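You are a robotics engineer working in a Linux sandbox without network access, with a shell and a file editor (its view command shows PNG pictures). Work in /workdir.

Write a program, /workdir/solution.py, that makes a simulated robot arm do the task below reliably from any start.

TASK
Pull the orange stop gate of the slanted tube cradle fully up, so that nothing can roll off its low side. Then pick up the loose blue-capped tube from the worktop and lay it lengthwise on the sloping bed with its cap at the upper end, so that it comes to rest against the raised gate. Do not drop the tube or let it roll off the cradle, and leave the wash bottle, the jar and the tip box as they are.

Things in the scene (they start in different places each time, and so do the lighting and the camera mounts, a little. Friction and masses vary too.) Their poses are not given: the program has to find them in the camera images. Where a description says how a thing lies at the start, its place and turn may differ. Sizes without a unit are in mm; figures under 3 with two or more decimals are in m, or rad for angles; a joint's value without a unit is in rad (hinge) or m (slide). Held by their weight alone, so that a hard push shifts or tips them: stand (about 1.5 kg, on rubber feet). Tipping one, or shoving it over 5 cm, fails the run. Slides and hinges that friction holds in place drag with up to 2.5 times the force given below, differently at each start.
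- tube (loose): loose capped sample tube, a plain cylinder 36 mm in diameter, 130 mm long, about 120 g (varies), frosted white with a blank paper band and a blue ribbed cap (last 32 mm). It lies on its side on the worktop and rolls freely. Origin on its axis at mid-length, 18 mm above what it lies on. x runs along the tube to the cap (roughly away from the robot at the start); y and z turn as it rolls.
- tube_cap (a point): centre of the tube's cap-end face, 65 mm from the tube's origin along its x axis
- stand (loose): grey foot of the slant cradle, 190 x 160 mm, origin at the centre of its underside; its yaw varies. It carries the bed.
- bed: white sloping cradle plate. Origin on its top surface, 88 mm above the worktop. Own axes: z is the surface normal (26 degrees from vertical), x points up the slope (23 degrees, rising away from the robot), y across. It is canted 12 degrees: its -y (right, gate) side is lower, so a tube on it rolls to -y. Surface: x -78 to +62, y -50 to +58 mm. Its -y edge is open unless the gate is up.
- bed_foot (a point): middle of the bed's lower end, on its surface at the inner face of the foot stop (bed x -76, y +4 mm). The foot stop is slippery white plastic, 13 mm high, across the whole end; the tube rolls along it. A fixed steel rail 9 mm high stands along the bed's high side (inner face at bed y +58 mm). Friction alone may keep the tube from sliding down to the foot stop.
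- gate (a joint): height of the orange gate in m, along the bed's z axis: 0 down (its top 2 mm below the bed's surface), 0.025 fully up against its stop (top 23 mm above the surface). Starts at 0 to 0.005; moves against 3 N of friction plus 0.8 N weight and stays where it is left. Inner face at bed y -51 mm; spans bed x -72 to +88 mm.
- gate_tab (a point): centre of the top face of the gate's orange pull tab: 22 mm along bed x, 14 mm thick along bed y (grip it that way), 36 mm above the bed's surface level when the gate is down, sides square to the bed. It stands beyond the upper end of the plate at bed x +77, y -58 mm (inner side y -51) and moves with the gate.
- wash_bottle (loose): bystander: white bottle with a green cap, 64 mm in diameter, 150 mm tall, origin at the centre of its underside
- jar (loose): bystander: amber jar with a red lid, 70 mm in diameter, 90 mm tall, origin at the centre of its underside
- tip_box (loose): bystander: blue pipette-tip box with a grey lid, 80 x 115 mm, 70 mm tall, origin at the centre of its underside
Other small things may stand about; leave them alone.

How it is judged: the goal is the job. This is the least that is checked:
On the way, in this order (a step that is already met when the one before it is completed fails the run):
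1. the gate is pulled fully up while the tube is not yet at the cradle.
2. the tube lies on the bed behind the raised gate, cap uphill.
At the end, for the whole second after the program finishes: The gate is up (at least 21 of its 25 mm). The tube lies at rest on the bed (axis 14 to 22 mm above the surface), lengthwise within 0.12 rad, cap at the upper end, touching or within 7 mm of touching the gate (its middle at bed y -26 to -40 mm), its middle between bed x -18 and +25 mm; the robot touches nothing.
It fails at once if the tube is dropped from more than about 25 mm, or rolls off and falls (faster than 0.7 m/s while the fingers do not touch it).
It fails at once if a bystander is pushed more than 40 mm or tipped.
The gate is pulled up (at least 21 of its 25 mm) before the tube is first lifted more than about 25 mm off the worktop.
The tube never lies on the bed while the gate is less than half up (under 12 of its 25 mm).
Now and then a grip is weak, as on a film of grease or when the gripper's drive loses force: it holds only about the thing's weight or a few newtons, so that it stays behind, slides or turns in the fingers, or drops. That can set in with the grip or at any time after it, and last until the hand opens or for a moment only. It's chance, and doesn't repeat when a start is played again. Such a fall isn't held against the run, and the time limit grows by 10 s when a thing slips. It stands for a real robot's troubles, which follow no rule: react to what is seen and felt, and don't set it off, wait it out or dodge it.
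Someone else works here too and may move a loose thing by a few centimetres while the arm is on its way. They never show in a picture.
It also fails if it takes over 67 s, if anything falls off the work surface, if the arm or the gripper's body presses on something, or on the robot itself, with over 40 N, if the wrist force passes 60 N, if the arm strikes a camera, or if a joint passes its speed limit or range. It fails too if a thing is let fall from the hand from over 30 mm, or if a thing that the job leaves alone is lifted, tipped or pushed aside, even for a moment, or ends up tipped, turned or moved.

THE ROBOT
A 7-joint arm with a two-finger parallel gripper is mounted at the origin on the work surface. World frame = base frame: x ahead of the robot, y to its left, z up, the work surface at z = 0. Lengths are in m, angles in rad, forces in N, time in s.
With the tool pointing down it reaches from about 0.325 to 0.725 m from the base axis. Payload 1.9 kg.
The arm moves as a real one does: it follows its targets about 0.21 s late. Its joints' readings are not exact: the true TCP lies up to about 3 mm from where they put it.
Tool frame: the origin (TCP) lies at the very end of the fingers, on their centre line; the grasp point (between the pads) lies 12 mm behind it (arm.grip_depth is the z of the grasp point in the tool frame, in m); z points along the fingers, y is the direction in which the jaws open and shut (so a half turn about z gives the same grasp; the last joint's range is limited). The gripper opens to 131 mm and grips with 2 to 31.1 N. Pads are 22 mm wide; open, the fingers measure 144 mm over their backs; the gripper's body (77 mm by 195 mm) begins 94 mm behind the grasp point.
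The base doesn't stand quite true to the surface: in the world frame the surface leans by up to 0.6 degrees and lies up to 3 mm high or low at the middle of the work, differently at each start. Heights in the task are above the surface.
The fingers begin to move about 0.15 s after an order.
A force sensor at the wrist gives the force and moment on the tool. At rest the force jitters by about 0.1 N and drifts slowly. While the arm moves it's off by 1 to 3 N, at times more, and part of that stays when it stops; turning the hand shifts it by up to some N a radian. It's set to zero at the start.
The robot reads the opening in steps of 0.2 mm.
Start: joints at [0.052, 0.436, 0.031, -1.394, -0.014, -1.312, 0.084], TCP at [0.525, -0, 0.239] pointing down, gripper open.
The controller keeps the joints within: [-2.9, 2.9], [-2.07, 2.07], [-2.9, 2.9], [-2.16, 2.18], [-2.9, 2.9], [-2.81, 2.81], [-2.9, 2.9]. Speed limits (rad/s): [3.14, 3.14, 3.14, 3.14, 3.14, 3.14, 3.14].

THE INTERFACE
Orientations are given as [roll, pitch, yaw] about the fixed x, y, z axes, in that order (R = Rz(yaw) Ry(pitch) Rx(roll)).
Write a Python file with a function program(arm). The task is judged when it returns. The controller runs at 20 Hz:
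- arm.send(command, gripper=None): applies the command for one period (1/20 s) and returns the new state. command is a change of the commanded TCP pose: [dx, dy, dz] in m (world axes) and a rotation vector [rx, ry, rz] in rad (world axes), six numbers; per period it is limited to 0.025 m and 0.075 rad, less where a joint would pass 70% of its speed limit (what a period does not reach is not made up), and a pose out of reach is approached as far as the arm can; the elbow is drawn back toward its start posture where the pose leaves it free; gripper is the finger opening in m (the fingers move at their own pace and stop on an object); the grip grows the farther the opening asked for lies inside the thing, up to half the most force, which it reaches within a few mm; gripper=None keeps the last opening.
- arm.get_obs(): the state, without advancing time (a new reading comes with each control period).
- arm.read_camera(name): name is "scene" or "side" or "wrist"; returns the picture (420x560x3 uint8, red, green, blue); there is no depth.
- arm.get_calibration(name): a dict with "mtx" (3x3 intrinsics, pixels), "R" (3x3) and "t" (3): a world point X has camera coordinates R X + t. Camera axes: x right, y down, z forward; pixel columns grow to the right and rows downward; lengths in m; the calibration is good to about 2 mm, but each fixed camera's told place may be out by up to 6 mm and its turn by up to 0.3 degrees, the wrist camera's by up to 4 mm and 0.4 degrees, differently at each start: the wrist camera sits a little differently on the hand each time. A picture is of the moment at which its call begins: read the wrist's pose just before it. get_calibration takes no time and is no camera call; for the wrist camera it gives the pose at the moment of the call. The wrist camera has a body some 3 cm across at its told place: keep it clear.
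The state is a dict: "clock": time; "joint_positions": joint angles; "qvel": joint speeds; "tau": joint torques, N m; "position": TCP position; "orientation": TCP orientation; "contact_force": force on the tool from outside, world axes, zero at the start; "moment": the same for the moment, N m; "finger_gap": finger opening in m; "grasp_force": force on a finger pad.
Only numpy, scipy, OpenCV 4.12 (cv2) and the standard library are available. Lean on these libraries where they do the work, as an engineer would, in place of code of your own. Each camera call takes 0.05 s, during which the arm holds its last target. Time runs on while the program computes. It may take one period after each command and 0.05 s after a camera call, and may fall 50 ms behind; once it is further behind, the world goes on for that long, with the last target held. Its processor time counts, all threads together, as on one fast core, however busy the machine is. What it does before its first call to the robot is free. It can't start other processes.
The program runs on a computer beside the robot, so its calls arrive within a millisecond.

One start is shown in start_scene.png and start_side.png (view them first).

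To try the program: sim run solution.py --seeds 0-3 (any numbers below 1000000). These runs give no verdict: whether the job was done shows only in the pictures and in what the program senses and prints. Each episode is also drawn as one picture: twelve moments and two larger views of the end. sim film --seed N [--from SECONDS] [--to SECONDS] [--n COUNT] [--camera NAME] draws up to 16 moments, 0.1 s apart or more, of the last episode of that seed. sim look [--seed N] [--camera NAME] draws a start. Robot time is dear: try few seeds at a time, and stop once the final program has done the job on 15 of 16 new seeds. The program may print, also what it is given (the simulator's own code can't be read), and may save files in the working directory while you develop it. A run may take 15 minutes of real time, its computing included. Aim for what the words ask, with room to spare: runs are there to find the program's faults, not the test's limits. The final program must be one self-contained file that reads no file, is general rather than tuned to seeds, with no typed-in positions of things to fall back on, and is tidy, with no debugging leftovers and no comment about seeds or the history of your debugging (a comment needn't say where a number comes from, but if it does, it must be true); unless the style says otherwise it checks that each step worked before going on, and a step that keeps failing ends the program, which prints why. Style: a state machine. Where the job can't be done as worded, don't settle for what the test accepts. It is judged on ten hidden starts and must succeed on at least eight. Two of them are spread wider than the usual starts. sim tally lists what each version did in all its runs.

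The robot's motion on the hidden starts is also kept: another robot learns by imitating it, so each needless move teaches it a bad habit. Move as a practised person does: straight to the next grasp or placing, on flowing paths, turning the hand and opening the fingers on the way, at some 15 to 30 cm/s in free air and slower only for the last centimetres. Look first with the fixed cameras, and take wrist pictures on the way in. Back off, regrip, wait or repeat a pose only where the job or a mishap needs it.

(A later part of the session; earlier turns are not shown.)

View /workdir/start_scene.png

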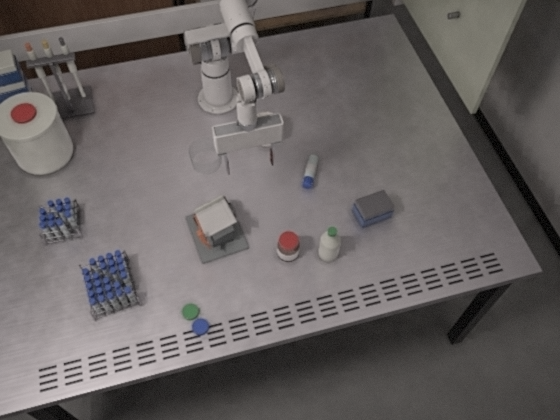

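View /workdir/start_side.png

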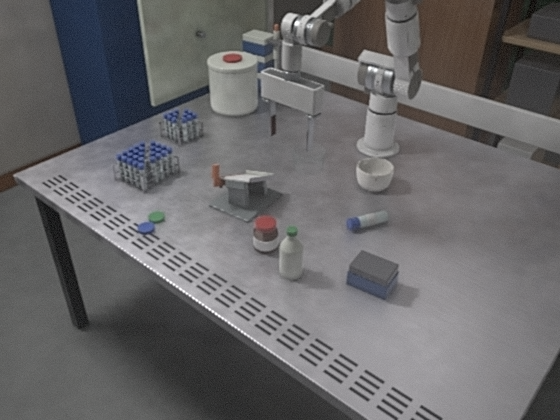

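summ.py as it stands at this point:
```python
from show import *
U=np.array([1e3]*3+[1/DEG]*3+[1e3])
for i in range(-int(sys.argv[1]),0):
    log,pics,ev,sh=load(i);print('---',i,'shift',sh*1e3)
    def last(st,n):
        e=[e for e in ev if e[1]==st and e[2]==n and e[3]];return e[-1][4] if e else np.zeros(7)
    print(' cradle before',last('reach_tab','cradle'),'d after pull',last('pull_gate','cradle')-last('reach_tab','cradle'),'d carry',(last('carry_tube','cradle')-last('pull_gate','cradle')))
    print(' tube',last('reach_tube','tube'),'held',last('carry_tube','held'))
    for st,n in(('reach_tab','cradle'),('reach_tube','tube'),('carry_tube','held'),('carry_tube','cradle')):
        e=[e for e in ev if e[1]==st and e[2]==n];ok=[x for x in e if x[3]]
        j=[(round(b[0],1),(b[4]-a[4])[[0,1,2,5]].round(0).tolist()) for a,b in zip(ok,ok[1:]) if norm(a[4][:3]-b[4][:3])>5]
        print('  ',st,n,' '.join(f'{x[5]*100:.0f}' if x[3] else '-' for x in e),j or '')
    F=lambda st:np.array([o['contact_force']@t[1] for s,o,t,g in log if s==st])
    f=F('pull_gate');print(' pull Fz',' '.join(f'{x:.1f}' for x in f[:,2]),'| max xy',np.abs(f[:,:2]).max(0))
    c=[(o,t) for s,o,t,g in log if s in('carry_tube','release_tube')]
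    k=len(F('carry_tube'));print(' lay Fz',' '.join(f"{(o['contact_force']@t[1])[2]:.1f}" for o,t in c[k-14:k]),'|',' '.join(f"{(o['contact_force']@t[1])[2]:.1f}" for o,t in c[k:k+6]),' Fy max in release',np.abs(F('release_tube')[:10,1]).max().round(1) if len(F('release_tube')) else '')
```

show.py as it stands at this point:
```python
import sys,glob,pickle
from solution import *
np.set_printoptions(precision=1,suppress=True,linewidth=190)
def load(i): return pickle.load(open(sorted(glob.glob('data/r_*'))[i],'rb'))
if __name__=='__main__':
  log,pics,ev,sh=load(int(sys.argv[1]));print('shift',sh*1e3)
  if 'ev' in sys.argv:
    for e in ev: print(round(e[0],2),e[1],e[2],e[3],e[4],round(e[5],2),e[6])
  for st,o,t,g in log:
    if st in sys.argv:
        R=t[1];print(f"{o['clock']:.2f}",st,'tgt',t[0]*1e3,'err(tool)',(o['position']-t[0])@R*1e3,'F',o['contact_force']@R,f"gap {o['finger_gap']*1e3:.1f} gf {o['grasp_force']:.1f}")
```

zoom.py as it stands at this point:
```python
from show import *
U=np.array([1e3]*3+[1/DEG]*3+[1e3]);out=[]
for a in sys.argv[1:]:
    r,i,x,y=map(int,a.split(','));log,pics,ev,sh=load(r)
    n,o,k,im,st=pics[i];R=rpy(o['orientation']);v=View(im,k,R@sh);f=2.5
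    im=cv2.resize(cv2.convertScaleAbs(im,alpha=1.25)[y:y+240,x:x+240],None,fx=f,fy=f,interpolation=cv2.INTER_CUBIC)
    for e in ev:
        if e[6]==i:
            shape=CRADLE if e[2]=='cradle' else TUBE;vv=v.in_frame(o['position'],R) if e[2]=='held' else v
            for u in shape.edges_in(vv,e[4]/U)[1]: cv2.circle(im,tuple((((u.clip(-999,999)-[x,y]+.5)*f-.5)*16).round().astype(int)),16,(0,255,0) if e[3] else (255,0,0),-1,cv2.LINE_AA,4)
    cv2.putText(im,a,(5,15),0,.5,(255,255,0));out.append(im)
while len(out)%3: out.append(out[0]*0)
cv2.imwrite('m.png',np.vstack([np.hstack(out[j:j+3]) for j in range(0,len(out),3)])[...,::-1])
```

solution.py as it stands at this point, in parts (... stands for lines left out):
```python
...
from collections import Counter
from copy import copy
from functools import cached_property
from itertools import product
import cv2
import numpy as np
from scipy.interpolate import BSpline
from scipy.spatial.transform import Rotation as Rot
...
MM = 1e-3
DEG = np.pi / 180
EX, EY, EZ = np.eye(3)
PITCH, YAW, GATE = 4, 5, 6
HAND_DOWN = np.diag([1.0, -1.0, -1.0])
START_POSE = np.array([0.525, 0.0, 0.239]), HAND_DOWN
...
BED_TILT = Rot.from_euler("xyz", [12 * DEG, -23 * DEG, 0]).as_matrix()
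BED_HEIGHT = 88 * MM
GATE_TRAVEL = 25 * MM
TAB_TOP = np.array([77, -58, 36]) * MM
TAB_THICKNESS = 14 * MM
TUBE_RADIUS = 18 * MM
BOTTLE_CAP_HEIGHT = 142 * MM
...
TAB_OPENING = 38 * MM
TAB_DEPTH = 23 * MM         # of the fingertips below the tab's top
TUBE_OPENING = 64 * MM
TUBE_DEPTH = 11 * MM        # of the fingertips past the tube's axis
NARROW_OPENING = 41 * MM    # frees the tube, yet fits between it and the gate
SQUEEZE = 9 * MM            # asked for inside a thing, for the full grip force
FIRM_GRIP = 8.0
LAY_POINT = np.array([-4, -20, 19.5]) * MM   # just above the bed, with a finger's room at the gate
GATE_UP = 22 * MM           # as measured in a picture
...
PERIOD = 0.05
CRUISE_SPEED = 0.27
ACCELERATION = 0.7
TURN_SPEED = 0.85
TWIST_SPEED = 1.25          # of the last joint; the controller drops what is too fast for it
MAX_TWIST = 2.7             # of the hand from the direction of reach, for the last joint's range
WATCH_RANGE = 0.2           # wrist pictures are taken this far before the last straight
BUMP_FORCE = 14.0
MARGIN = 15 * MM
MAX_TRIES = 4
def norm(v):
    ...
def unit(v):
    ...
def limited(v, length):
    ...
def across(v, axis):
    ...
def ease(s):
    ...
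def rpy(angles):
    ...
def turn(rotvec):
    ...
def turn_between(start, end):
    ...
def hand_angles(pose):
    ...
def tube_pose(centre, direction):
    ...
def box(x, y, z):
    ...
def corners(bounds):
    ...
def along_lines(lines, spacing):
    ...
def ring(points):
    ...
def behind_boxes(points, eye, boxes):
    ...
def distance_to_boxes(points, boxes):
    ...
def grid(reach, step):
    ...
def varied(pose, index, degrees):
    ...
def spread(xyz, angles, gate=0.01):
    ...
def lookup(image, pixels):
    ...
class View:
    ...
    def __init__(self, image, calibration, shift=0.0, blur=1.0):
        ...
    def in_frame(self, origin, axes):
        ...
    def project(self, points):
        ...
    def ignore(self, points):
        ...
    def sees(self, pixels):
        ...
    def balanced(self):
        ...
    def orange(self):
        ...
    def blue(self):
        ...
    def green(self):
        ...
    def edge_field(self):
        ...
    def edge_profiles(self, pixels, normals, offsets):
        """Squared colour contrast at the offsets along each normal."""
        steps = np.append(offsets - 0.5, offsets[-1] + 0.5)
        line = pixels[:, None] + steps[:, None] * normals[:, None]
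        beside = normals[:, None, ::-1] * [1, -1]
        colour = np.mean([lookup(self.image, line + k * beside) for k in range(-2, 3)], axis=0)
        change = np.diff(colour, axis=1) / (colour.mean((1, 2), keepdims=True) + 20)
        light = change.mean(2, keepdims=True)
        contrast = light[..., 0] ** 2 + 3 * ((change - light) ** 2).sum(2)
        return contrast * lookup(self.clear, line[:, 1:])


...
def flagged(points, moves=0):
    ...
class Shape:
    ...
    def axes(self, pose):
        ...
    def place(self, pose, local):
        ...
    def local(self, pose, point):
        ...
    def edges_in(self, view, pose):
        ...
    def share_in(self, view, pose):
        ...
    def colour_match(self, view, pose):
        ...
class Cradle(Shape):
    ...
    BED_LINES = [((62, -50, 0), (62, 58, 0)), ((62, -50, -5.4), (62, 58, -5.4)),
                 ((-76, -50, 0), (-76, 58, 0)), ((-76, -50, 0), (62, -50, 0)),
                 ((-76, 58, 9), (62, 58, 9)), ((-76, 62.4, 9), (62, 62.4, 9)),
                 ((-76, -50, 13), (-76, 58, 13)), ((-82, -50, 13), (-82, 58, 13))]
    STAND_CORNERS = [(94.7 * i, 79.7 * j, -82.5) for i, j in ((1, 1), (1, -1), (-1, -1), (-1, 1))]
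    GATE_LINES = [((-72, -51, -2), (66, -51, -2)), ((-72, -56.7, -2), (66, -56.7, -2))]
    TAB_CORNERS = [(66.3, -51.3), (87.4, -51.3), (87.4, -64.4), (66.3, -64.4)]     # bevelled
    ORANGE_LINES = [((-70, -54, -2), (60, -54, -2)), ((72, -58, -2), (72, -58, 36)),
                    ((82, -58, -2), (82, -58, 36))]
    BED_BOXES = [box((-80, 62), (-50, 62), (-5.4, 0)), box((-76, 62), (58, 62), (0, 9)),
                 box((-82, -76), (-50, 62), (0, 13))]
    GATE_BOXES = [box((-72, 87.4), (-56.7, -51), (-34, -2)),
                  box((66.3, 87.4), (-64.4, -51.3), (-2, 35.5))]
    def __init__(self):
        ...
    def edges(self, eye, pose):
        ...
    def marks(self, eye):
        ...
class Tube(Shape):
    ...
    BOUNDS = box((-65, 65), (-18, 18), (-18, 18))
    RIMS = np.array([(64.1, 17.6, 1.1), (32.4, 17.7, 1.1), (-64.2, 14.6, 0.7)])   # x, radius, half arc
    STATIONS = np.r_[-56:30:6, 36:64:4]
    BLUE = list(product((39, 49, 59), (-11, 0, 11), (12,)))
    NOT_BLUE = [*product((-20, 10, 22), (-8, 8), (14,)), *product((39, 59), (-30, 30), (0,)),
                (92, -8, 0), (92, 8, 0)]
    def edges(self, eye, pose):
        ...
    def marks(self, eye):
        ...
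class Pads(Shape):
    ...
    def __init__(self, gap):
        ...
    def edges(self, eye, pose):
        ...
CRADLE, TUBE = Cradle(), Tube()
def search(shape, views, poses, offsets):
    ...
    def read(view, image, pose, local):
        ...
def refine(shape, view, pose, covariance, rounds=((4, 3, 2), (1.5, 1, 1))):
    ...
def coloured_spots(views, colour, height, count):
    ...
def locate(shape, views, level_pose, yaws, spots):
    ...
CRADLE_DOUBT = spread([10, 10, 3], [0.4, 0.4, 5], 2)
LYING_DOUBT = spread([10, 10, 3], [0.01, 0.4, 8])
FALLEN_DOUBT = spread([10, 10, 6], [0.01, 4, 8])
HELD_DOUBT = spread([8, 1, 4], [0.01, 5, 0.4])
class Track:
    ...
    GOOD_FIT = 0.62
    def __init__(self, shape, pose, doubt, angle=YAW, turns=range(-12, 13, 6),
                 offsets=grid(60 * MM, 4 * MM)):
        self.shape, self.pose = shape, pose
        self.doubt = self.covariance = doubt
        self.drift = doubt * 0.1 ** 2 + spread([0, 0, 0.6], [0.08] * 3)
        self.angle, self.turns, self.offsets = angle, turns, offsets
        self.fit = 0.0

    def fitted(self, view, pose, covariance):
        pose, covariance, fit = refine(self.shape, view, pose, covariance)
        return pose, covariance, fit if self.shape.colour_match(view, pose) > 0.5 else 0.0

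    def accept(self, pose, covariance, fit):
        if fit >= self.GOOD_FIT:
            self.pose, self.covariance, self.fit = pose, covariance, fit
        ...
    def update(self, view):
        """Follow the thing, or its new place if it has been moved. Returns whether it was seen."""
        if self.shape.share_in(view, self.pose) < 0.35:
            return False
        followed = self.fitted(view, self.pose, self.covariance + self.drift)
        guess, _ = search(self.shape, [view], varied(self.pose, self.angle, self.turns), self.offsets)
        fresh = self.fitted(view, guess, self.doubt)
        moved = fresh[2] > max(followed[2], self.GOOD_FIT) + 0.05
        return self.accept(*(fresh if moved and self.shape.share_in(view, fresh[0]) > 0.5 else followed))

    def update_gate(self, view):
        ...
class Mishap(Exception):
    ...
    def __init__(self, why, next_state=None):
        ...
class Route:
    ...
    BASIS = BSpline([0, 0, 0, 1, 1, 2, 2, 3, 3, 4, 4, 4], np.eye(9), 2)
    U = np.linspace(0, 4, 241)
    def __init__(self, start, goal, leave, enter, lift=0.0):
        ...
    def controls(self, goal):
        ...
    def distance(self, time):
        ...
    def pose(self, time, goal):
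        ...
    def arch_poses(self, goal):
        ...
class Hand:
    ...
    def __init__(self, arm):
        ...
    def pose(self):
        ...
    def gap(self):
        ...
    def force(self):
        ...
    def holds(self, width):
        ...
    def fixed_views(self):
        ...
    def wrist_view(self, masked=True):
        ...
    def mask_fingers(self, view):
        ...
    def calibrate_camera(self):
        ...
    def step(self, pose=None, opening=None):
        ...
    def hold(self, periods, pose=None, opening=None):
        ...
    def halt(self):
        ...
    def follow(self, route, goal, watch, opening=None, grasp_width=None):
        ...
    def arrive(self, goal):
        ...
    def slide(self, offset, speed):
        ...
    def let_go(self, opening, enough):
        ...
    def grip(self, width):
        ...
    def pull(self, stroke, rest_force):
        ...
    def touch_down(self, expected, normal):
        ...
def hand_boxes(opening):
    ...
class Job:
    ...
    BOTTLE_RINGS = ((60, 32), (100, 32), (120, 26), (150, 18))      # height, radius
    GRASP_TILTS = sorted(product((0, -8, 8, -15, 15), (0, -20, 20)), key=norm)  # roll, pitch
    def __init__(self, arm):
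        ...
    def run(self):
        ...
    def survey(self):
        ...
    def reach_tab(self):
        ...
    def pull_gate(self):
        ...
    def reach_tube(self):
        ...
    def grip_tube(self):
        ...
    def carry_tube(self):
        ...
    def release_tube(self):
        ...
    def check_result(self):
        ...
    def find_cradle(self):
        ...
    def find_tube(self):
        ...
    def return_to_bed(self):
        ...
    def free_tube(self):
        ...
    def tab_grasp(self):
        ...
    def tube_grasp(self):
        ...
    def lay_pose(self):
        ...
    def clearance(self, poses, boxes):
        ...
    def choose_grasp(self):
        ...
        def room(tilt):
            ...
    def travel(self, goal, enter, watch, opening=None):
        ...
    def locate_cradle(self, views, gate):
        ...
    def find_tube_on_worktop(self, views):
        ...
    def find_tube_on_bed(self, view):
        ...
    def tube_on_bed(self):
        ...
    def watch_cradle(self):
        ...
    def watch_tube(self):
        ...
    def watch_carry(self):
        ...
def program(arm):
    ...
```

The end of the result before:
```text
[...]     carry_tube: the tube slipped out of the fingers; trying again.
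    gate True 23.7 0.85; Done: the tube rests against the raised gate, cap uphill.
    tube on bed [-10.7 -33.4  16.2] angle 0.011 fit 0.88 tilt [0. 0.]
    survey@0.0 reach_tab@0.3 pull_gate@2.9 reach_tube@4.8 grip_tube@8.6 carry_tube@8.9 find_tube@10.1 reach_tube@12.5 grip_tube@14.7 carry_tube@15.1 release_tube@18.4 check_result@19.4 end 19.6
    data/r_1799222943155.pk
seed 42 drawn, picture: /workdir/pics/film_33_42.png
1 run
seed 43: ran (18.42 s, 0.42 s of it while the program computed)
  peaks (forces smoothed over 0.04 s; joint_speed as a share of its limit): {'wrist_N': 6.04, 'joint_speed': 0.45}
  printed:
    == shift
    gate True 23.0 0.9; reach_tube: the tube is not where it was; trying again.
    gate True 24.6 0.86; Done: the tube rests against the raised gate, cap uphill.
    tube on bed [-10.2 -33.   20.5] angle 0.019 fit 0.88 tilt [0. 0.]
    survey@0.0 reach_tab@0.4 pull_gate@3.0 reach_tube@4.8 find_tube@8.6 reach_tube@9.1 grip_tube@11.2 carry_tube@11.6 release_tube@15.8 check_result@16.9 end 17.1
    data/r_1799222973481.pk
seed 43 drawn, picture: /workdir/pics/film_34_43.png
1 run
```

```bash
cd /workdir; python3 summ.py 4; python3 show.py -4 pull_gate | cut -c1-140; python3 show.py -2 ev | grep -E "find_tube|reach_tube"; python3 show.py -1 ev | head -50
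```

View /workdir/pics/film_33_42.png

```text
--- -4 shift [-0.9  1.3 -2.5]
 cradle before [ 568.9 -138.3   97.2   -0.7   -0.1  -17.4    3. ] d after pull [-2.2  0.9  1.1  0.1  0.3  0.  19.3] d carry [ 0.2  0.3 -8.6  0.1  0.2  0.2  1.9]
 tube [496.6 204.   18.9   0.    1.1   2.4   0. ] held [  0.4  -0.1 -12.4  -0.   -0.1   0.2   0. ]
   reach_tab cradle 81 79 75 73 69 71 
   reach_tube tube 80 83 75 85 88 83 
   carry_tube held 85 82 83 85 83 82 
   carry_tube cradle - - 69 79 92 91 
 pull Fz -0.4 -0.3 0.0 -0.1 -0.3 -0.3 0.8 0.2 0.3 -0.6 -1.1 -1.5 0.5 3.7 5.7 7.2 6.8 7.2 6.5 6.7 6.4 7.0 7.0 7.0 7.0 7.0 6.9 7.1 6.9 6.9 8.2 8.1 8.5 8.2 -0.7 -0.9 | max xy [5.7 3. ]
 lay Fz 1.9 1.0 1.7 1.0 0.8 0.5 0.8 1.7 1.1 2.2 1.4 1.1 0.8 -0.4 | -3.5 -3.1 -3.9 0.7 0.1 0.1  Fy max in release 0.9
--- -3 shift [-3.5 -1.   2.2]
 cradle before [613.7 -19.7  91.8  -0.9   0.3  13.1   2.7] d after pull [-0.5 -2.6  0.1 -0.  -0.   0.  21.9] d carry [-0.3  0.1 -0.4 -0.1 -0.1 -0.2  0.2]
 tube [418.5 263.8  18.8  -0.    0.7   3.2   0. ] held [ -0.    0.3 -10.7  -0.    0.4  -0.1   0. ]
   reach_tab cradle 81 84 78 85 88 84 
   reach_tube tube 87 87 86 87 84 85 
   carry_tube held 80 84 82 81 84 85 
   carry_tube cradle - - 93 88 88 87 
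 pull Fz 0.3 0.2 0.1 0.0 0.1 -1.4 -1.5 -1.6 -1.9 -2.1 -2.1 -1.9 -0.4 3.8 6.8 7.9 8.5 8.5 8.4 7.9 7.4 7.6 7.5 6.7 7.1 7.3 7.3 7.9 7.5 8.6 9.5 10.3 10.0 9.2 0.2 -1.2 | max xy [6.  1.7]
 lay Fz 1.1 0.9 1.6 0.5 0.9 0.4 1.4 0.9 0.9 1.1 0.8 0.4 -0.2 -1.4 | -3.3 -4.0 -4.6 -0.1 0.5 0.2  Fy max in release 0.9
--- -2 shift [-1.1  0.3  0.8]
 cradle before [ 584.  -242.1   88.7    0.    -0.3    8.    -0.1] d after pull [-1.9 -0.5  0.   0.  -0.1 -0.4 23.1] d carry [-0.8  0.4  0.1 -0.1  0.2  0.2  2. ]
 tube [464.5  46.6  19.6   0.    0.9 350.6   0. ] held [  0.3   0.1 -12.1  -0.    1.1  -0.1   0. ]
   reach_tab cradle 87 83 80 86 84 85 
   reach_tube tube 90 90 87 90 87 85 88 88 92 88 88 88 [(13.1, [-7.0, -212.0, -1.0, 362.0])]
   carry_tube held 80 78 81 82 82 86 
   carry_tube cradle - 86 85 86 85 86 
 pull Fz 0.3 -0.3 -0.0 -0.4 -0.1 -0.1 -0.3 -0.9 -1.3 -1.6 -1.5 -1.4 0.8 4.3 6.6 7.5 7.4 6.9 7.3 6.6 7.0 6.5 6.8 6.8 6.3 6.4 6.6 6.7 6.3 6.8 6.9 7.7 8.8 9.2 9.7 9.5 0.5 -0.7 | max xy [2.5 1.8]
 lay Fz 1.7 1.6 1.7 2.3 2.2 1.9 1.2 1.3 2.1 1.5 1.4 1.6 1.7 0.4 | -1.0 -1.1 -1.7 -0.1 0.1 -0.0  Fy max in release 1.2
--- -1 shift [-4.2 -1.1  1.3]
 cradle before [ 547.2 -253.5   90.4   -0.7   -0.4   13.4    2.6] d after pull [-1.5 -0.8  0.7  0.   0.  -0.5 20.4] d carry [-0.8 -0.1 -0.4  0.  -0.  -0.   2. ]
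 tube [390.  275.7  18.6  -0.   -0.4 347.9   0. ] held [ -0.2   0.2 -11.4  -0.   -0.8   0.4   0. ]
   reach_tab cradle 86 84 85 74 85 91 89 
   reach_tube tube - - - - - - 81 80 79 74 83 83 82 
   carry_tube held 80 85 84 85 81 81 84 
   carry_tube cradle - - 83 86 91 88 88 
 pull Fz -0.3 -0.7 -0.7 -0.6 -0.5 -0.5 -0.8 -1.3 -1.6 -1.9 -1.9 -1.7 0.6 3.5 3.9 3.3 3.2 2.9 2.9 3.5 3.4 2.9 3.9 3.9 3.6 3.5 3.5 4.0 4.1 5.0 5.6 5.6 5.1 0.3 -0.6 | max xy [3. 2.]
 lay Fz 0.4 0.5 0.3 0.4 1.0 0.8 0.8 1.3 0.5 0.8 0.8 0.7 -0.0 -0.5 | -1.0 -1.7 -2.0 -0.5 0.0 0.2  Fy max in release 0.8
shift [-0.9  1.3 -2.5]
2.46 pull_gate tgt [ 617.3 -216.   131.4] err(tool) [-0.7  0.2 -1.6] F [-0.4 -0.1 -0.4] gap 38.0 gf 0.0
2.51 pull_gate tgt [ 617.3 -216.   131.4] err(tool) [-0.6  0.1 -0.8] F [-0.5  0.1 -0.3] gap 38.0 gf 0.0
2.56 pull_gate tgt [ 617.3 -216.   131.4] err(tool) [-0.4  0.1 -0.4] F [-0.6  0.6  0. ] gap 38.0 gf 0.0
2.61 pull_gate tgt [ 617.3 -216.   131.4] err(tool) [-0.2  0.2 -0.2] F [-0.5  0.5 -0.1] gap 33.3 gf 0.0
2.66 pull_gate tgt [ 617.3 -216.   131.4] err(tool) [-0.1  0.2 -0.1] F [-0.6  0.3 -0.3] gap 24.7 gf 0.0
2.71 pull_gate tgt [ 617.3 -216.   131.4] err(tool) [-0.1  0.2  0. ] F [-0.3  0.2 -0.3] gap 17.6 gf 0.0
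2.76 pull_gate tgt [ 617.3 -216.   131.4] err(tool) [-0.1  0.9  0. ] F [-0.   1.6  0.8] gap 15.1 gf 0.5
2.81 pull_gate tgt [ 617.3 -216.   131.4] err(tool) [-0.1  1.3  0. ] F [-0.1  1.2  0.2] gap 14.2 gf 15.5
2.86 pull_gate tgt [ 617.3 -216.   131.4] err(tool) [-0.   1.3  0. ] F [-0.5  1.5  0.3] gap 14.0 gf 15.5
2.91 pull_gate tgt [ 617.2 -216.   131.7] err(tool) [-0.   1.4  0.4] F [-0.6  1.4 -0.6] gap 14.0 gf 15.5
2.96 pull_gate tgt [ 616.8 -216.1  132.5] err(tool) [-0.   1.4  1.2] F [-0.7  1.4 -1.1] gap 14.0 gf 15.5
3.01 pull_gate tgt [ 616.2 -216.2  133.7] err(tool) [-0.   1.3  2.6] F [-0.6  1.4 -1.5] gap 14.0 gf 15.5
3.06 pull_gate tgt [ 615.5 -216.3  135.3] err(tool) [-0.   1.3  4.3] F [-0.2  1.9  0.5] gap 14.0 gf 15.5
3.11 pull_gate tgt [ 614.7 -216.4  137.1] err(tool) [-0.1  1.3  6.2] F [0.4 2.6 3.7] gap 14.0 gf 15.5
3.16 pull_gate tgt [ 613.7 -216.6  139.1] err(tool) [-0.5  1.1  8.2] F [0.9 3.  5.7] gap 14.0 gf 15.5
3.21 pull_gate tgt [ 612.8 -216.8  141.1] err(tool) [-2.1  0.3  9.7] F [-0.4  2.8  7.2] gap 14.0 gf 15.5
3.26 pull_gate tgt [ 611.8 -216.9  143.1] err(tool) [-3.5 -0.4 10.6] F [-2.3  2.2  6.8] gap 14.0 gf 15.5
3.31 pull_gate tgt [ 610.9 -217.1  145.1] err(tool) [-3.6 -0.5 10.7] F [-2.2  2.8  7.2] gap 14.0 gf 15.5
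3.36 pull_gate tgt [ 610.  -217.2  146.9] err(tool) [-3.6 -0.5 10.3] F [-3.4  2.3  6.5] gap 14.0 gf 15.5
3.41 pull_gate tgt [ 609.3 -217.3  148.4] err(tool) [-3.5 -0.6  9.7] F [-3.4  1.9  6.7] gap 14.0 gf 15.5
3.46 pull_gate tgt [ 608.7 -217.5  149.8] err(tool) [-3.2 -0.7  9. ] F [-4.1  1.9  6.4] gap 14.0 gf 15.5
3.51 pull_gate tgt [ 608.2 -217.5  150.7] err(tool) [-2.9 -0.9  7.9] F [-4.1  2.1  7. ] gap 14.0 gf 15.5
3.56 pull_gate tgt [ 608.  -217.6  151.2] err(tool) [-2.7 -0.9  6.5] F [-4.4  1.4  7. ] gap 14.0 gf 15.5
3.61 pull_gate tgt [ 607.9 -217.6  151.5] err(tool) [-2.5 -0.9  5.2] F [-4.7  1.7  7. ] gap 14.0 gf 15.5
3.66 pull_gate tgt [ 607.8 -217.6  151.7] err(tool) [-2.3 -1.   4.1] F [-4.5  0.8  7. ] gap 14.0 gf 15.5
3.71 pull_gate tgt [ 607.6 -217.6  152. ] err(tool) [-2.1 -0.9  3.5] F [-5.   1.4  7. ] gap 14.0 gf 15.5
3.76 pull_gate tgt [ 607.5 -217.7  152.3] err(tool) [-2.  -0.9  3. ] F [-5.4  1.6  6.9] gap 14.0 gf 15.5
3.81 pull_gate tgt [ 607.4 -217.7  152.5] err(tool) [-1.9 -0.9  2.7] F [-5.3  0.5  7.1] gap 14.0 gf 15.5
3.86 pull_gate tgt [ 607.2 -217.7  152.8] err(tool) [-1.7 -0.9  2.6] F [-5.6  0.5  6.9] gap 14.0 gf 15.5
3.91 pull_gate tgt [ 607.1 -217.7  153.1] err(tool) [-1.6 -0.8  2.4] F [-5.5  0.7  6.9] gap 14.0 gf 15.5
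3.96 pull_gate tgt [ 607.  -217.7  153.4] err(tool) [-1.5 -0.8  2.3] F [-5.7  0.9  8.2] gap 14.0 gf 15.5
4.01 pull_gate tgt [ 606.8 -216.4  150.9] err(tool) [ 0.3 -0.1 -0.2] F [-5.2  0.5  8.1] gap 14.0 gf 10.5
4.06 pull_gate tgt [ 606.8 -216.4  150.9] err(tool) [ 0.4  0.1 -0.4] F [-4.8  0.6  8.5] gap 14.0 gf 10.5
4.11 pull_gate tgt [ 606.8 -216.4  150.9] err(tool) [ 0.5  0.6 -0.4] F [-4.8  1.3  8.2] gap 14.0 gf 10.5
4.16 pull_gate tgt [ 606.8 -216.4  150.9] err(tool) [ 5.8  1.9 -2.3] F [ 1.   0.  -0.7] gap 18.5 gf 0.0
4.21 pull_gate tgt [ 606.8 -216.4  150.9] err(tool) [ 8.1  2.  -4.6] F [ 0.1  0.5 -0.9] gap 27.3 gf 0.0
7.0 reach_tube tube True [473.2 258.7  19.9  -0.    0.1 -10.4   0. ] 0.9 10
7.25 reach_tube tube True [473.4 258.4  20.3   0.    0.1 -10.5   0. ] 0.9 11
7.5 reach_tube tube True [473.5 258.4  20.    0.    0.1 -10.8   0. ] 0.87 12
7.75 reach_tube tube True [473.3 258.5  20.4   0.    0.3 -10.8   0. ] 0.9 13
8.0 reach_tube tube True [473.3 258.4  20.9   0.    0.4 -10.7   0. ] 0.87 14
8.25 reach_tube tube True [473.3 258.5  21.2   0.    0.5 -10.8   0. ] 0.85 15
10.4 find_tube tube False [473.3 258.5  21.2   0.    0.5 -10.8   0. ] 0.85 16
10.4 find_tube cradle False [ 582.1 -242.6   88.7    0.1   -0.4    7.6   25. ] 0.83 16
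10.5 find_tube tube True [483.4 152.4  18.    0.   -0.4 351.    0. ] 0.9 18
10.87 find_tube tube True [477.8 116.3  19.2   0.   -0.3 351.    0. ] 0.89 19
11.07 find_tube tube True [475.6 103.2  19.3   0.   -1.  351.    0. ] 0.89 20
11.27 find_tube tube True [473.4  91.1  18.2   0.   -0.2 351.1   0. ] 0.87 21
11.47 find_tube tube True [471.8  81.2  18.7   0.    0.  350.8   0. ] 0.9 22
11.67 find_tube tube True [470.4  72.2  18.7   0.   -0.3 351.1   0. ] 0.9 23
11.87 find_tube tube True [469.6  65.8  20.2   0.   -0.3 351.2   0. ] 0.87 24
12.07 find_tube tube True [468.9  60.2  21.9   0.   -0.6 350.8   0. ] 0.9 25
12.27 find_tube tube True [467.2  53.2  18.4   0.   -0.1 350.8   0. ] 0.88 26
12.47 find_tube tube True [466.9  50.2  19.6   0.   -0.5 351.    0. ] 0.9 27
13.12 reach_tube tube True [466.6  46.4  19.8   0.   -0.3 350.7   0. ] 0.88 28
13.37 reach_tube tube True [466.1  46.2  19.6   0.   -0.4 350.7   0. ] 0.88 29
13.62 reach_tube tube True [465.8  46.3  19.6   0.   -0.4 350.8   0. ] 0.92 30
13.87 reach_tube tube True [464.9  46.5  18.9   0.    0.4 350.6   0. ] 0.88 31
14.12 reach_tube tube True [464.5  46.6  19.    0.    0.8 350.6   0. ] 0.88 32
14.37 reach_tube tube True [464.5  46.6  19.6   0.    0.9 350.6   0. ] 0.88 33
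shift [-4.2 -1.1  1.3]
1.2 reach_tab cradle True [ 547.6 -255.2   92.7   -0.2   -0.7   13.6    2.3] 0.86 3
1.45 reach_tab cradle True [ 547.5 -255.1   93.    -0.1   -0.7   13.5    2.4] 0.84 4
1.7 reach_tab cradle True [ 547.5 -255.6   92.1   -0.2   -0.7   13.5    2.4] 0.85 5
1.95 reach_tab cradle True [ 547.6 -254.6   94.    -0.4   -0.7   13.8    3.8] 0.74 6
2.2 reach_tab cradle True [ 547.5 -254.    90.5   -0.6   -0.5   13.1    2.3] 0.85 7
2.45 reach_tab cradle True [ 547.4 -253.7   90.1   -0.6   -0.4   13.4    2.5] 0.91 8
2.7 reach_tab cradle True [ 547.2 -253.5   90.4   -0.7   -0.4   13.4    2.6] 0.89 9
4.8 pull_gate cradle True [ 545.7 -254.4   91.1   -0.6   -0.3   12.9   23. ] 0.9 10
7.25 reach_tube tube False [331.1 349.2  18.    0.    0.   16.6   0. ] 0.0 11
7.5 reach_tube tube False [331.1 349.2  18.    0.    0.   16.6   0. ] 0.0 12
7.75 reach_tube tube False [331.1 349.2  18.    0.    0.   16.6   0. ] 0.0 13
8.0 reach_tube tube False [331.1 349.2  18.    0.    0.   16.6   0. ] 0.0 14
8.25 reach_tube tube False [331.1 349.2  18.    0.    0.   16.6   0. ] 0.0 15
8.5 reach_tube tube False [331.1 349.2  18.    0.    0.   16.6   0. ] 0.0 16
8.6 find_tube tube False [331.1 349.2  18.    0.    0.   16.6   0. ] 0.0 17
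8.6 find_tube cradle False [ 545.7 -254.4   91.1   -0.6   -0.3   12.9   25. ] 0.9 17
8.7 find_tube tube True [389.4 275.6  19.4  -0.   -1.  347.9   0. ] 0.79 19
9.07 find_tube tube True [389.6 275.3  18.9   0.   -1.4 348.2   0. ] 0.82 20
9.32 reach_tube tube True [389.6 275.2  19.1  -0.   -1.4 348.2   0. ] 0.81 21
9.57 reach_tube tube True [389.9 275.   19.3  -0.   -1.4 348.3   0. ] 0.8 22
9.82 reach_tube tube True [390.3 274.1  19.1  -0.   -1.3 348.3   0. ] 0.79 23
10.07 reach_tube tube True [390.5 274.4  18.7  -0.   -1.3 347.9   0. ] 0.74 24
10.32 reach_tube tube True [390.6 274.8  18.7  -0.   -1.2 347.8   0. ] 0.83 25
10.57 reach_tube tube True [390.4 275.4  18.6  -0.   -1.  347.9   0. ] 0.83 26
10.82 reach_tube tube True [390.  275.7  18.6  -0.   -0.4 347.9   0. ] 0.82 27
13.78 carry_tube held True [  0.2   0.2 -12.3  -0.   -0.3   0.4   0. ] 0.8 28
13.78 carry_tube cradle False [ 515.7 -219.4   91.1   -0.6   -0.3    6.    25. ] 0.9 28
14.03 carry_tube held True [  0.    0.2 -12.   -0.   -0.5   0.4   0. ] 0.85 29
14.03 carry_tube cradle False [ 515.7 -219.4   91.1   -0.6   -0.3    6.    25. ] 0.9 29
14.28 carry_tube held True [  0.1   0.2 -12.   -0.   -0.5   0.4   0. ] 0.84 30
14.28 carry_tube cradle True [ 545.  -257.3   90.5   -0.7   -0.3   12.9   25.3] 0.83 30
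14.53 carry_tube held True [  0.    0.2 -11.8  -0.   -0.6   0.5   0. ] 0.85 31
14.53 carry_tube cradle True [ 545.4 -255.8   90.2   -0.7   -0.3   13.    25. ] 0.86 31
14.78 carry_tube held True [  0.    0.2 -11.8  -0.   -0.6   0.5   0. ] 0.81 32
14.78 carry_tube cradle True [ 545.2 -255.3   90.7   -0.6   -0.3   13.    25. ] 0.91 32
15.03 carry_tube held True [ -0.1   0.2 -11.6  -0.   -0.6   0.4   0. ] 0.81 33
15.03 carry_tube cradle True [ 545.2 -254.6   90.6   -0.6   -0.4   12.8   24.9] 0.88 33
15.28 carry_tube held True [ -0.2   0.2 -11.4  -0.   -0.8   0.4   0. ] 0.84 34
15.28 carry_tube cradle True [ 544.9 -254.4   90.7   -0.6   -0.4   12.9   25. ] 0.88 34
17.02 check_result cradle True [ 544.9 -254.6   91.5   -0.5   -0.3   12.9   24.6] 0.86 36
17.02 check_result tube True [ 538.8 -293.4   99.9   -0.   -22.3   13.3    0. ] 0.88 36
```

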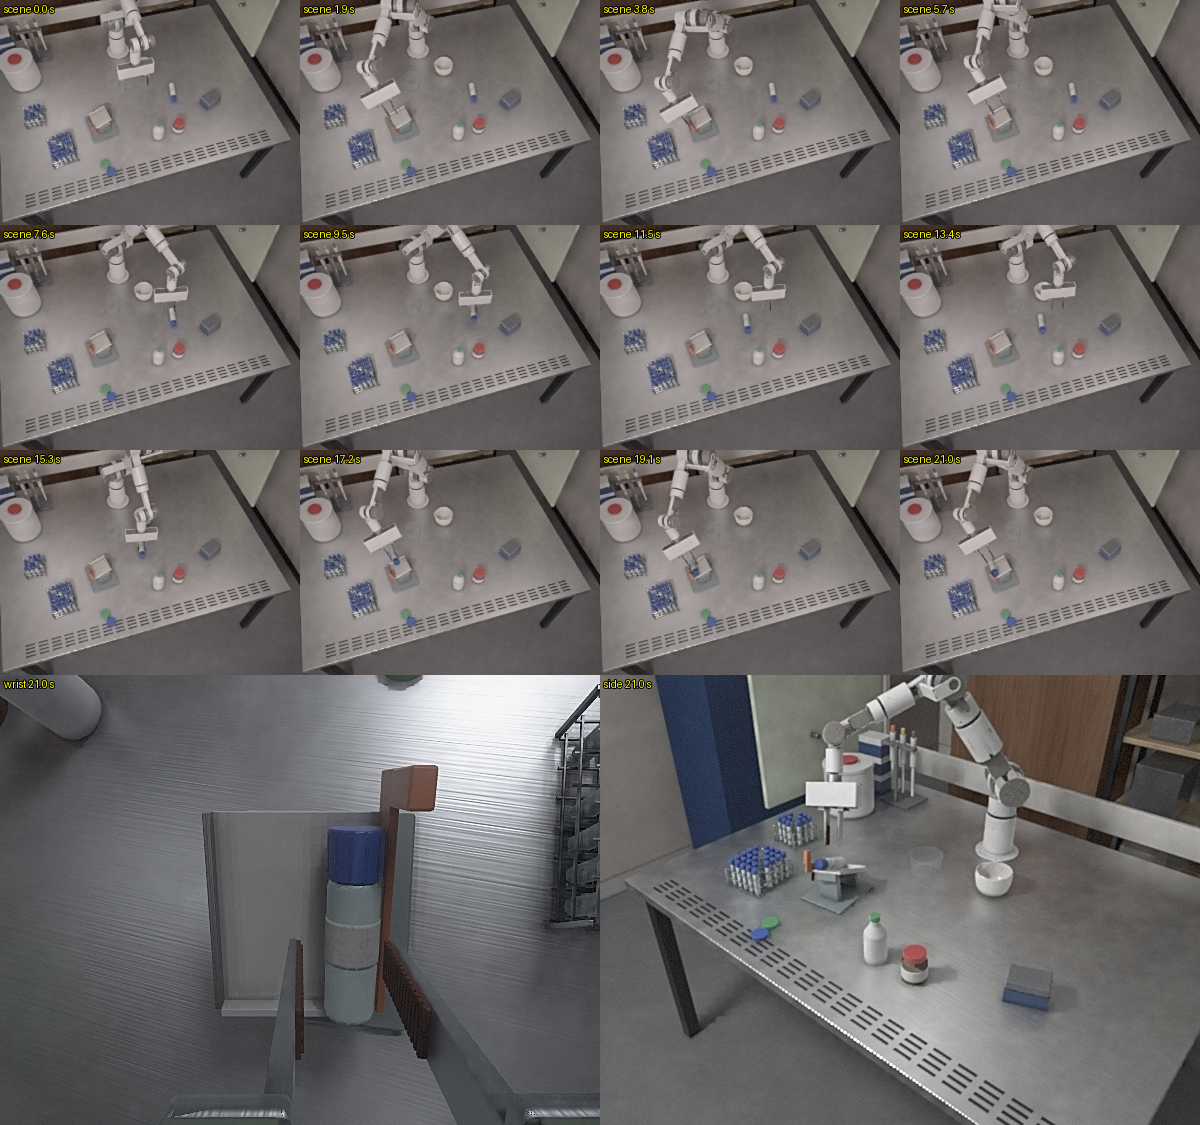

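```bash
cd /workdir; python3 show.py -4 ev | grep cradle; python3 zoom.py -4,3,300,100 -4,4,250,120 -4,5,170,150 -4,6,130,180 -4,7,130,180 -4,8,120,180
```

View /workdir/m.png

```text
0.91 reach_tab cradle True [ 570.4 -137.7   91.7   -0.6   -0.2  -17.6    2.9] 0.81 3
1.16 reach_tab cradle True [ 570.7 -137.8   92.6   -0.8   -0.4  -17.7    2.9] 0.79 4
1.41 reach_tab cradle True [ 570.7 -138.4   93.3   -0.8   -0.5  -17.9    3. ] 0.75 5
1.66 reach_tab cradle True [ 569.3 -138.7   94.2   -0.7   -0.4  -17.7    2.9] 0.73 6
1.91 reach_tab cradle True [ 568.8 -138.3   96.    -0.7   -0.2  -17.5    3. ] 0.69 7
2.16 reach_tab cradle True [ 568.9 -138.3   97.2   -0.7   -0.1  -17.4    3. ] 0.71 8
4.21 pull_gate cradle True [ 566.7 -137.4   98.2   -0.6    0.2  -17.4   22.3] 0.7 9
9.21 carry_tube cradle False [ 566.7 -137.4   98.2   -0.6    0.2  -17.4   25. ] 0.7 16
9.46 carry_tube cradle False [ 566.7 -137.4   98.2   -0.6    0.2  -17.4   25. ] 0.7 17
9.71 carry_tube cradle True [ 564.1 -136.3   98.3   -0.6    0.3  -17.2   25.3] 0.69 18
9.96 carry_tube cradle True [ 565.5 -137.6   93.8   -0.6    0.2  -17.2   23.9] 0.79 19
10.21 carry_tube cradle True [ 567.1 -137.7   89.2   -0.5    0.3  -17.1   24.3] 0.92 20
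10.46 carry_tube cradle True [ 566.9 -137.1   89.7   -0.5    0.4  -17.1   24.2] 0.91 21
12.21 check_result cradle True [ 566.5 -137.    90.8   -0.4    0.4  -17.2   24.5] 0.9 23
```

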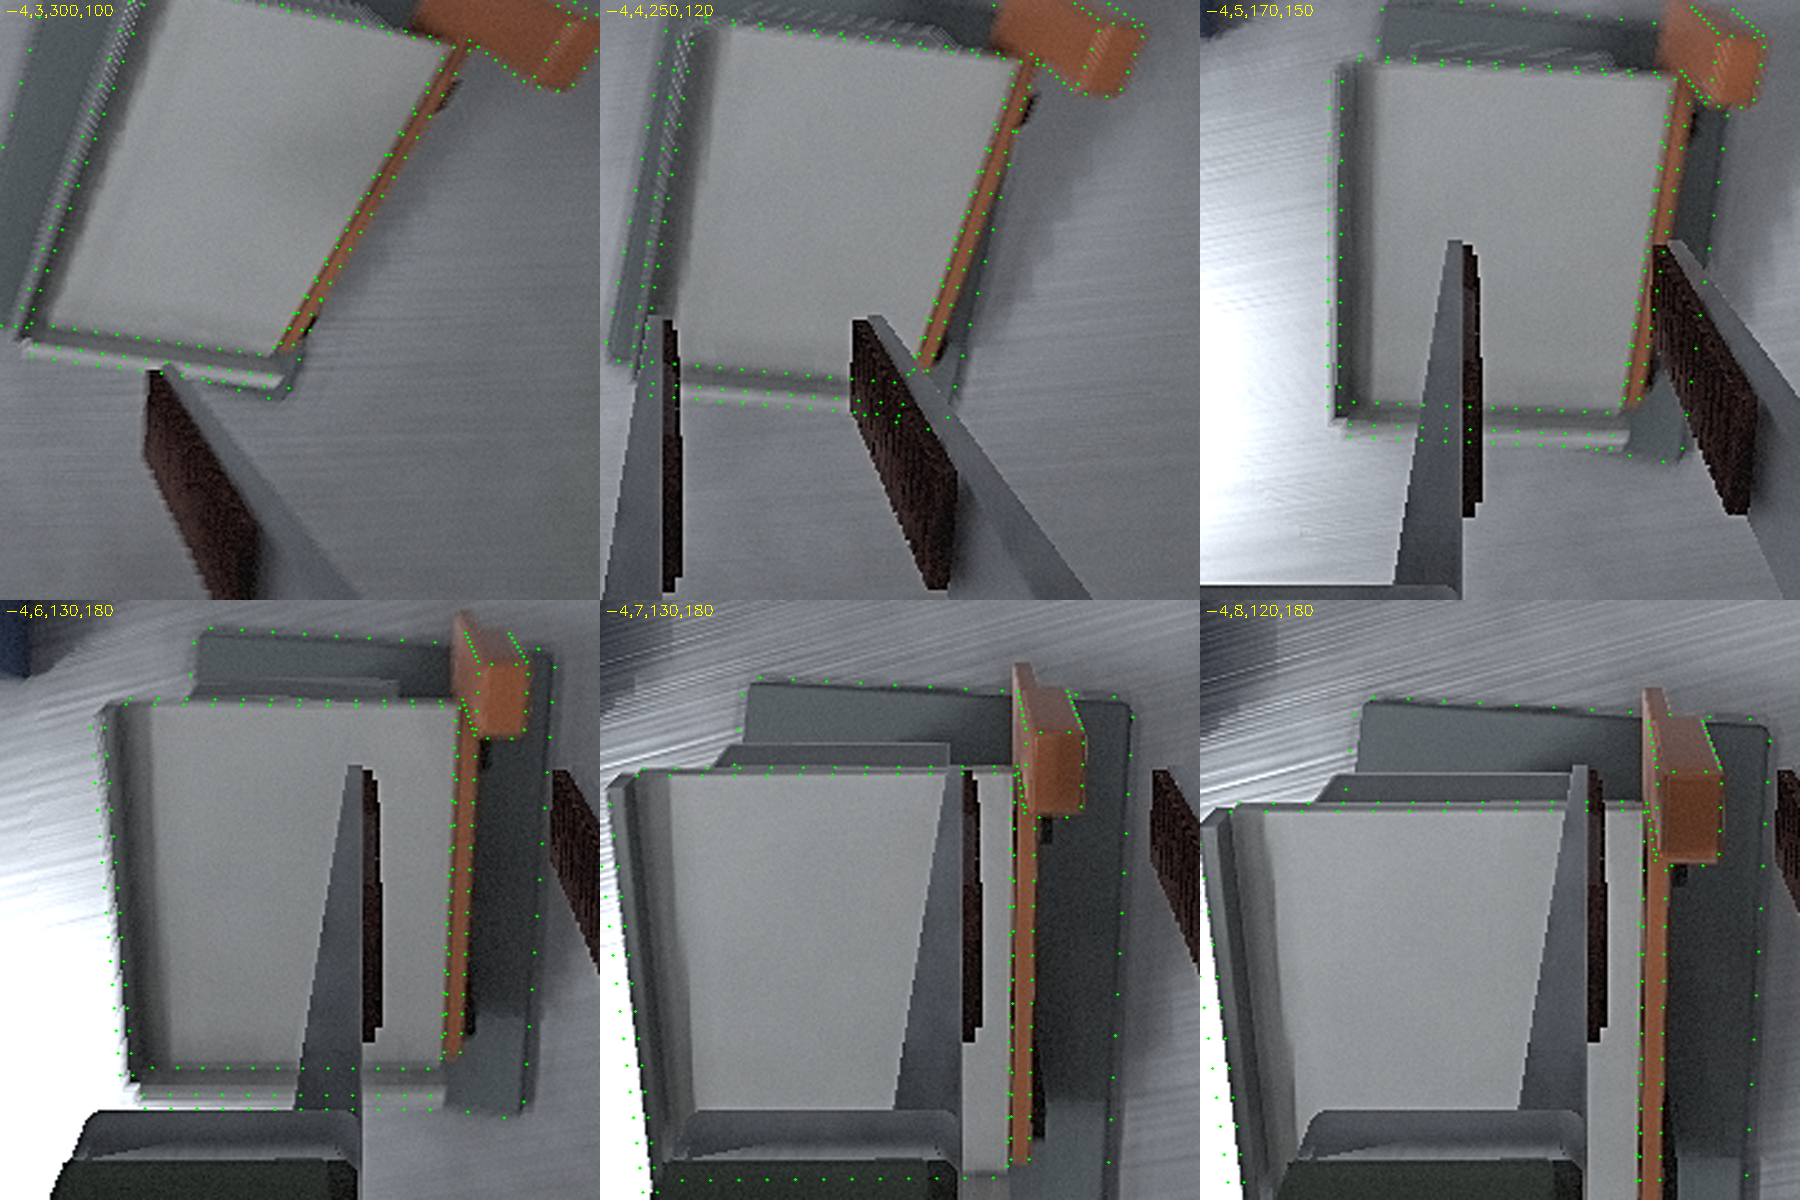

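```bash
cd /workdir; cat > variants.py <<'E'
import types,time,glob,pickle,sys,numpy as np
from multiprocessing import Pool
src=open('solution.py').read()
MULTI=('''        followed = self.fitted(view, self.pose, self.covariance + self.drift)
''','''        followed = self.fitted(view, self.pose, self.covariance + self.drift)
        ray = np.pad(unit(self.pose[:3] - view.eye), (0, 4))
        wider = self.covariance + self.drift + np.outer(ray, ray) * (2 * MM) ** 2
        others = [self.fitted(view, followed[0] + d * MM * ray, wider, ((1.5, 1), (1,))) for d in (-6, 6)]
        other = max(others, key=lambda f: f[2])
        if other[2] > followed[2] + 0.03: followed = other
''')
FIT=('''    def fitted(self, view, pose, covariance):
        pose, covariance, fit = refine(self.shape, view, pose, covariance)''','''    def fitted(self, view, pose, covariance, *r):
        pose, covariance, fit = refine(self.shape, view, pose, covariance, *r)''')
COMP=lambda c:('        return contrast * lookup(self.clear',f'        return contrast / np.sqrt(1 + contrast / {c}) * lookup(self.clear')
V={'base':[],'multi':[MULTI,FIT],'comp':[COMP(.01)],'comp2':[COMP(.003)],'both':[MULTI,FIT,COMP(.01)]}
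if len(sys.argv)>1: V={'base':[]}
def job(a):
    name,f=a;s=src
    for x,y in V[name]: assert x in s;s=s.replace(x,y)
    m=types.ModuleType('m');exec(s,m.__dict__);U=np.array([1e3]*3+[1/m.DEG]*3+[1e3])
    log,pics,ev,sh=pickle.load(open(f,'rb'))
    class Fake:
        def __init__(s,p): s.p=p
        def get_obs(s): return s.p[1]
        def get_calibration(s,n): return s.p[2]
        def read_camera(s,n): return s.p[3]
    j=m.Job(Fake(pics[0]));j.hand.camera_shift=sh
    p0=[e for e in ev if e[2]=='cradle'][0][4]/U;p0[2:5]=.088,0,0;p0[6]=.0025;p0[:2]+=.003
    t0=[e for e in ev if e[2]=='tube'][0][4]/U;t0[2]=.018
    c=j.cradle=m.Track(m.CRADLE,p0,m.CRADLE_DOUBT);t=j.tube=m.Track(m.TUBE,t0,m.LYING_DOUBT)
    h=j.held=m.Track(m.TUBE,np.array([0,0,-.011,0,0,0,0]),m.HELD_DOUBT,4,range(-30,31,10),m.grid(.024,.003)[:,[0,2,1]]);o=dict(f=[],t=[]);g=np.nan
    for p in pics[3:]:
        if p[0]!='wrist': continue
        j.hand.arm=Fake(p);t1=time.process_time()
        if p[4]=='reach_tab' and j.watch_cradle(): o['f'].append(c.fit);z0=c.pose[2];g0=c.pose[6]
        if p[4]=='pull_gate':
            if p[1]['finger_gap']>.02: c.update_gate(j.hand.wrist_view());g=c.pose[6]
            c.pose[6]=.025
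        if p[4]=='reach_tube': j.watch_tube()
        if p[4]=='carry_tube' and j.watch_carry(): o['f'].append(c.fit)
        o['t'].append(time.process_time()-t1)
        if p[4]=='check_result':
            ok=j.find_tube_on_bed(j.hand.wrist_view());b=m.CRADLE.local(c.pose,j.tube.pose[:3]);break
    else: b=np.full(3,np.nan)
    return [(z0-c.pose[2])*1e3,g0*1e3,g*1e3,(t.pose[2]-c.pose[2])*1e3+70,h.pose[2]*1e3,h.pose[4]/m.DEG,b[2]*1e3,np.mean(o['f']),np.min(o['f']),max(o['t'])*1e3]
if __name__=='__main__':
    np.set_printoptions(precision=2,suppress=True,linewidth=170)
    fs=sorted(glob.glob('data/r_*'))
    print('dz g0 g tubedz heldz heldpitch bedz fit minfit ms')
    with Pool(4) as P:
        for n in V:
            R=np.array(P.map(job,[(n,f) for f in fs]));print(n,'\n mean',np.nanmean(R,0),'\n std ',np.nanstd(R,0),'\n min ',np.nanmin(R,0),'\n max ',np.nanmax(R,0))
E
OPENBLAS_NUM_THREADS=1 python3 variants.py
```

```text
dz g0 g tubedz heldz heldpitch bedz fit minfit ms
base 
 mean [  0.21   1.89  24.3   -0.02 -12.3    0.02  18.4    0.84   0.77  43.1 ] 
 std  [1.68 1.26 1.12 2.04 0.98 0.5  2.06 0.03 0.05 4.54] 
 min  [ -1.67  -0.63  22.27  -2.79 -14.07  -0.95  16.12   0.78   0.66  34.73] 
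 max  [  7.47   4.15  26.82   4.49 -10.67   1.04  23.6    0.87   0.84  51.49]
multi 
 mean [  0.14   1.91  24.31  -0.14 -12.3    0.1   18.12   0.84   0.78  55.69] 
 std  [2.51 1.27 1.17 1.69 1.01 0.51 1.66 0.03 0.05 3.93] 
 min  [ -7.01  -0.63  22.05  -2.87 -14.07  -0.82  16.06   0.79   0.64  47.57] 
 max  [  8.72   4.15  27.12   3.36 -10.67   1.04  23.26   0.87   0.84  61.43]
comp 
 mean [ -0.     1.78  24.33  -0.26 -12.11  -0.02  18.2    0.86   0.81  43.4 ] 
 std  [0.37 1.12 0.79 1.8  0.94 0.49 1.54 0.02 0.04 3.86] 
 min  [ -0.54  -0.37  22.57  -2.89 -13.92  -0.98  16.51   0.81   0.72  36.73] 
 max  [  0.87   4.22  26.28   3.6  -10.61   1.    23.1    0.9    0.87  52.62]
comp2 
 mean [  0.02   1.83  24.39  -0.3  -12.1    0.01  18.29   0.85   0.81  42.62] 
 std  [0.4  1.07 0.78 1.82 0.97 0.51 1.46 0.02 0.03 6.02] 
 min  [ -0.51  -0.31  22.85  -2.93 -13.93  -0.93  16.63   0.8    0.72  33.2 ] 
 max  [  1.22   4.12  26.05   3.59 -10.64   1.02  22.91   0.88   0.86  58.25]
both 
 mean [ -0.34   1.88  24.44  -0.2  -12.07  -0.03  18.27   0.86   0.81  53.77] 
 std  [1.51 1.14 0.9  1.78 0.95 0.49 1.54 0.02 0.04 4.09] 
 min  [ -6.91  -0.37  22.57  -2.84 -13.92  -0.98  16.51   0.81   0.73  44.76] 
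 max  [  0.98   4.22  26.28   3.6  -10.61   1.    23.13   0.9    0.87  62.48]
```

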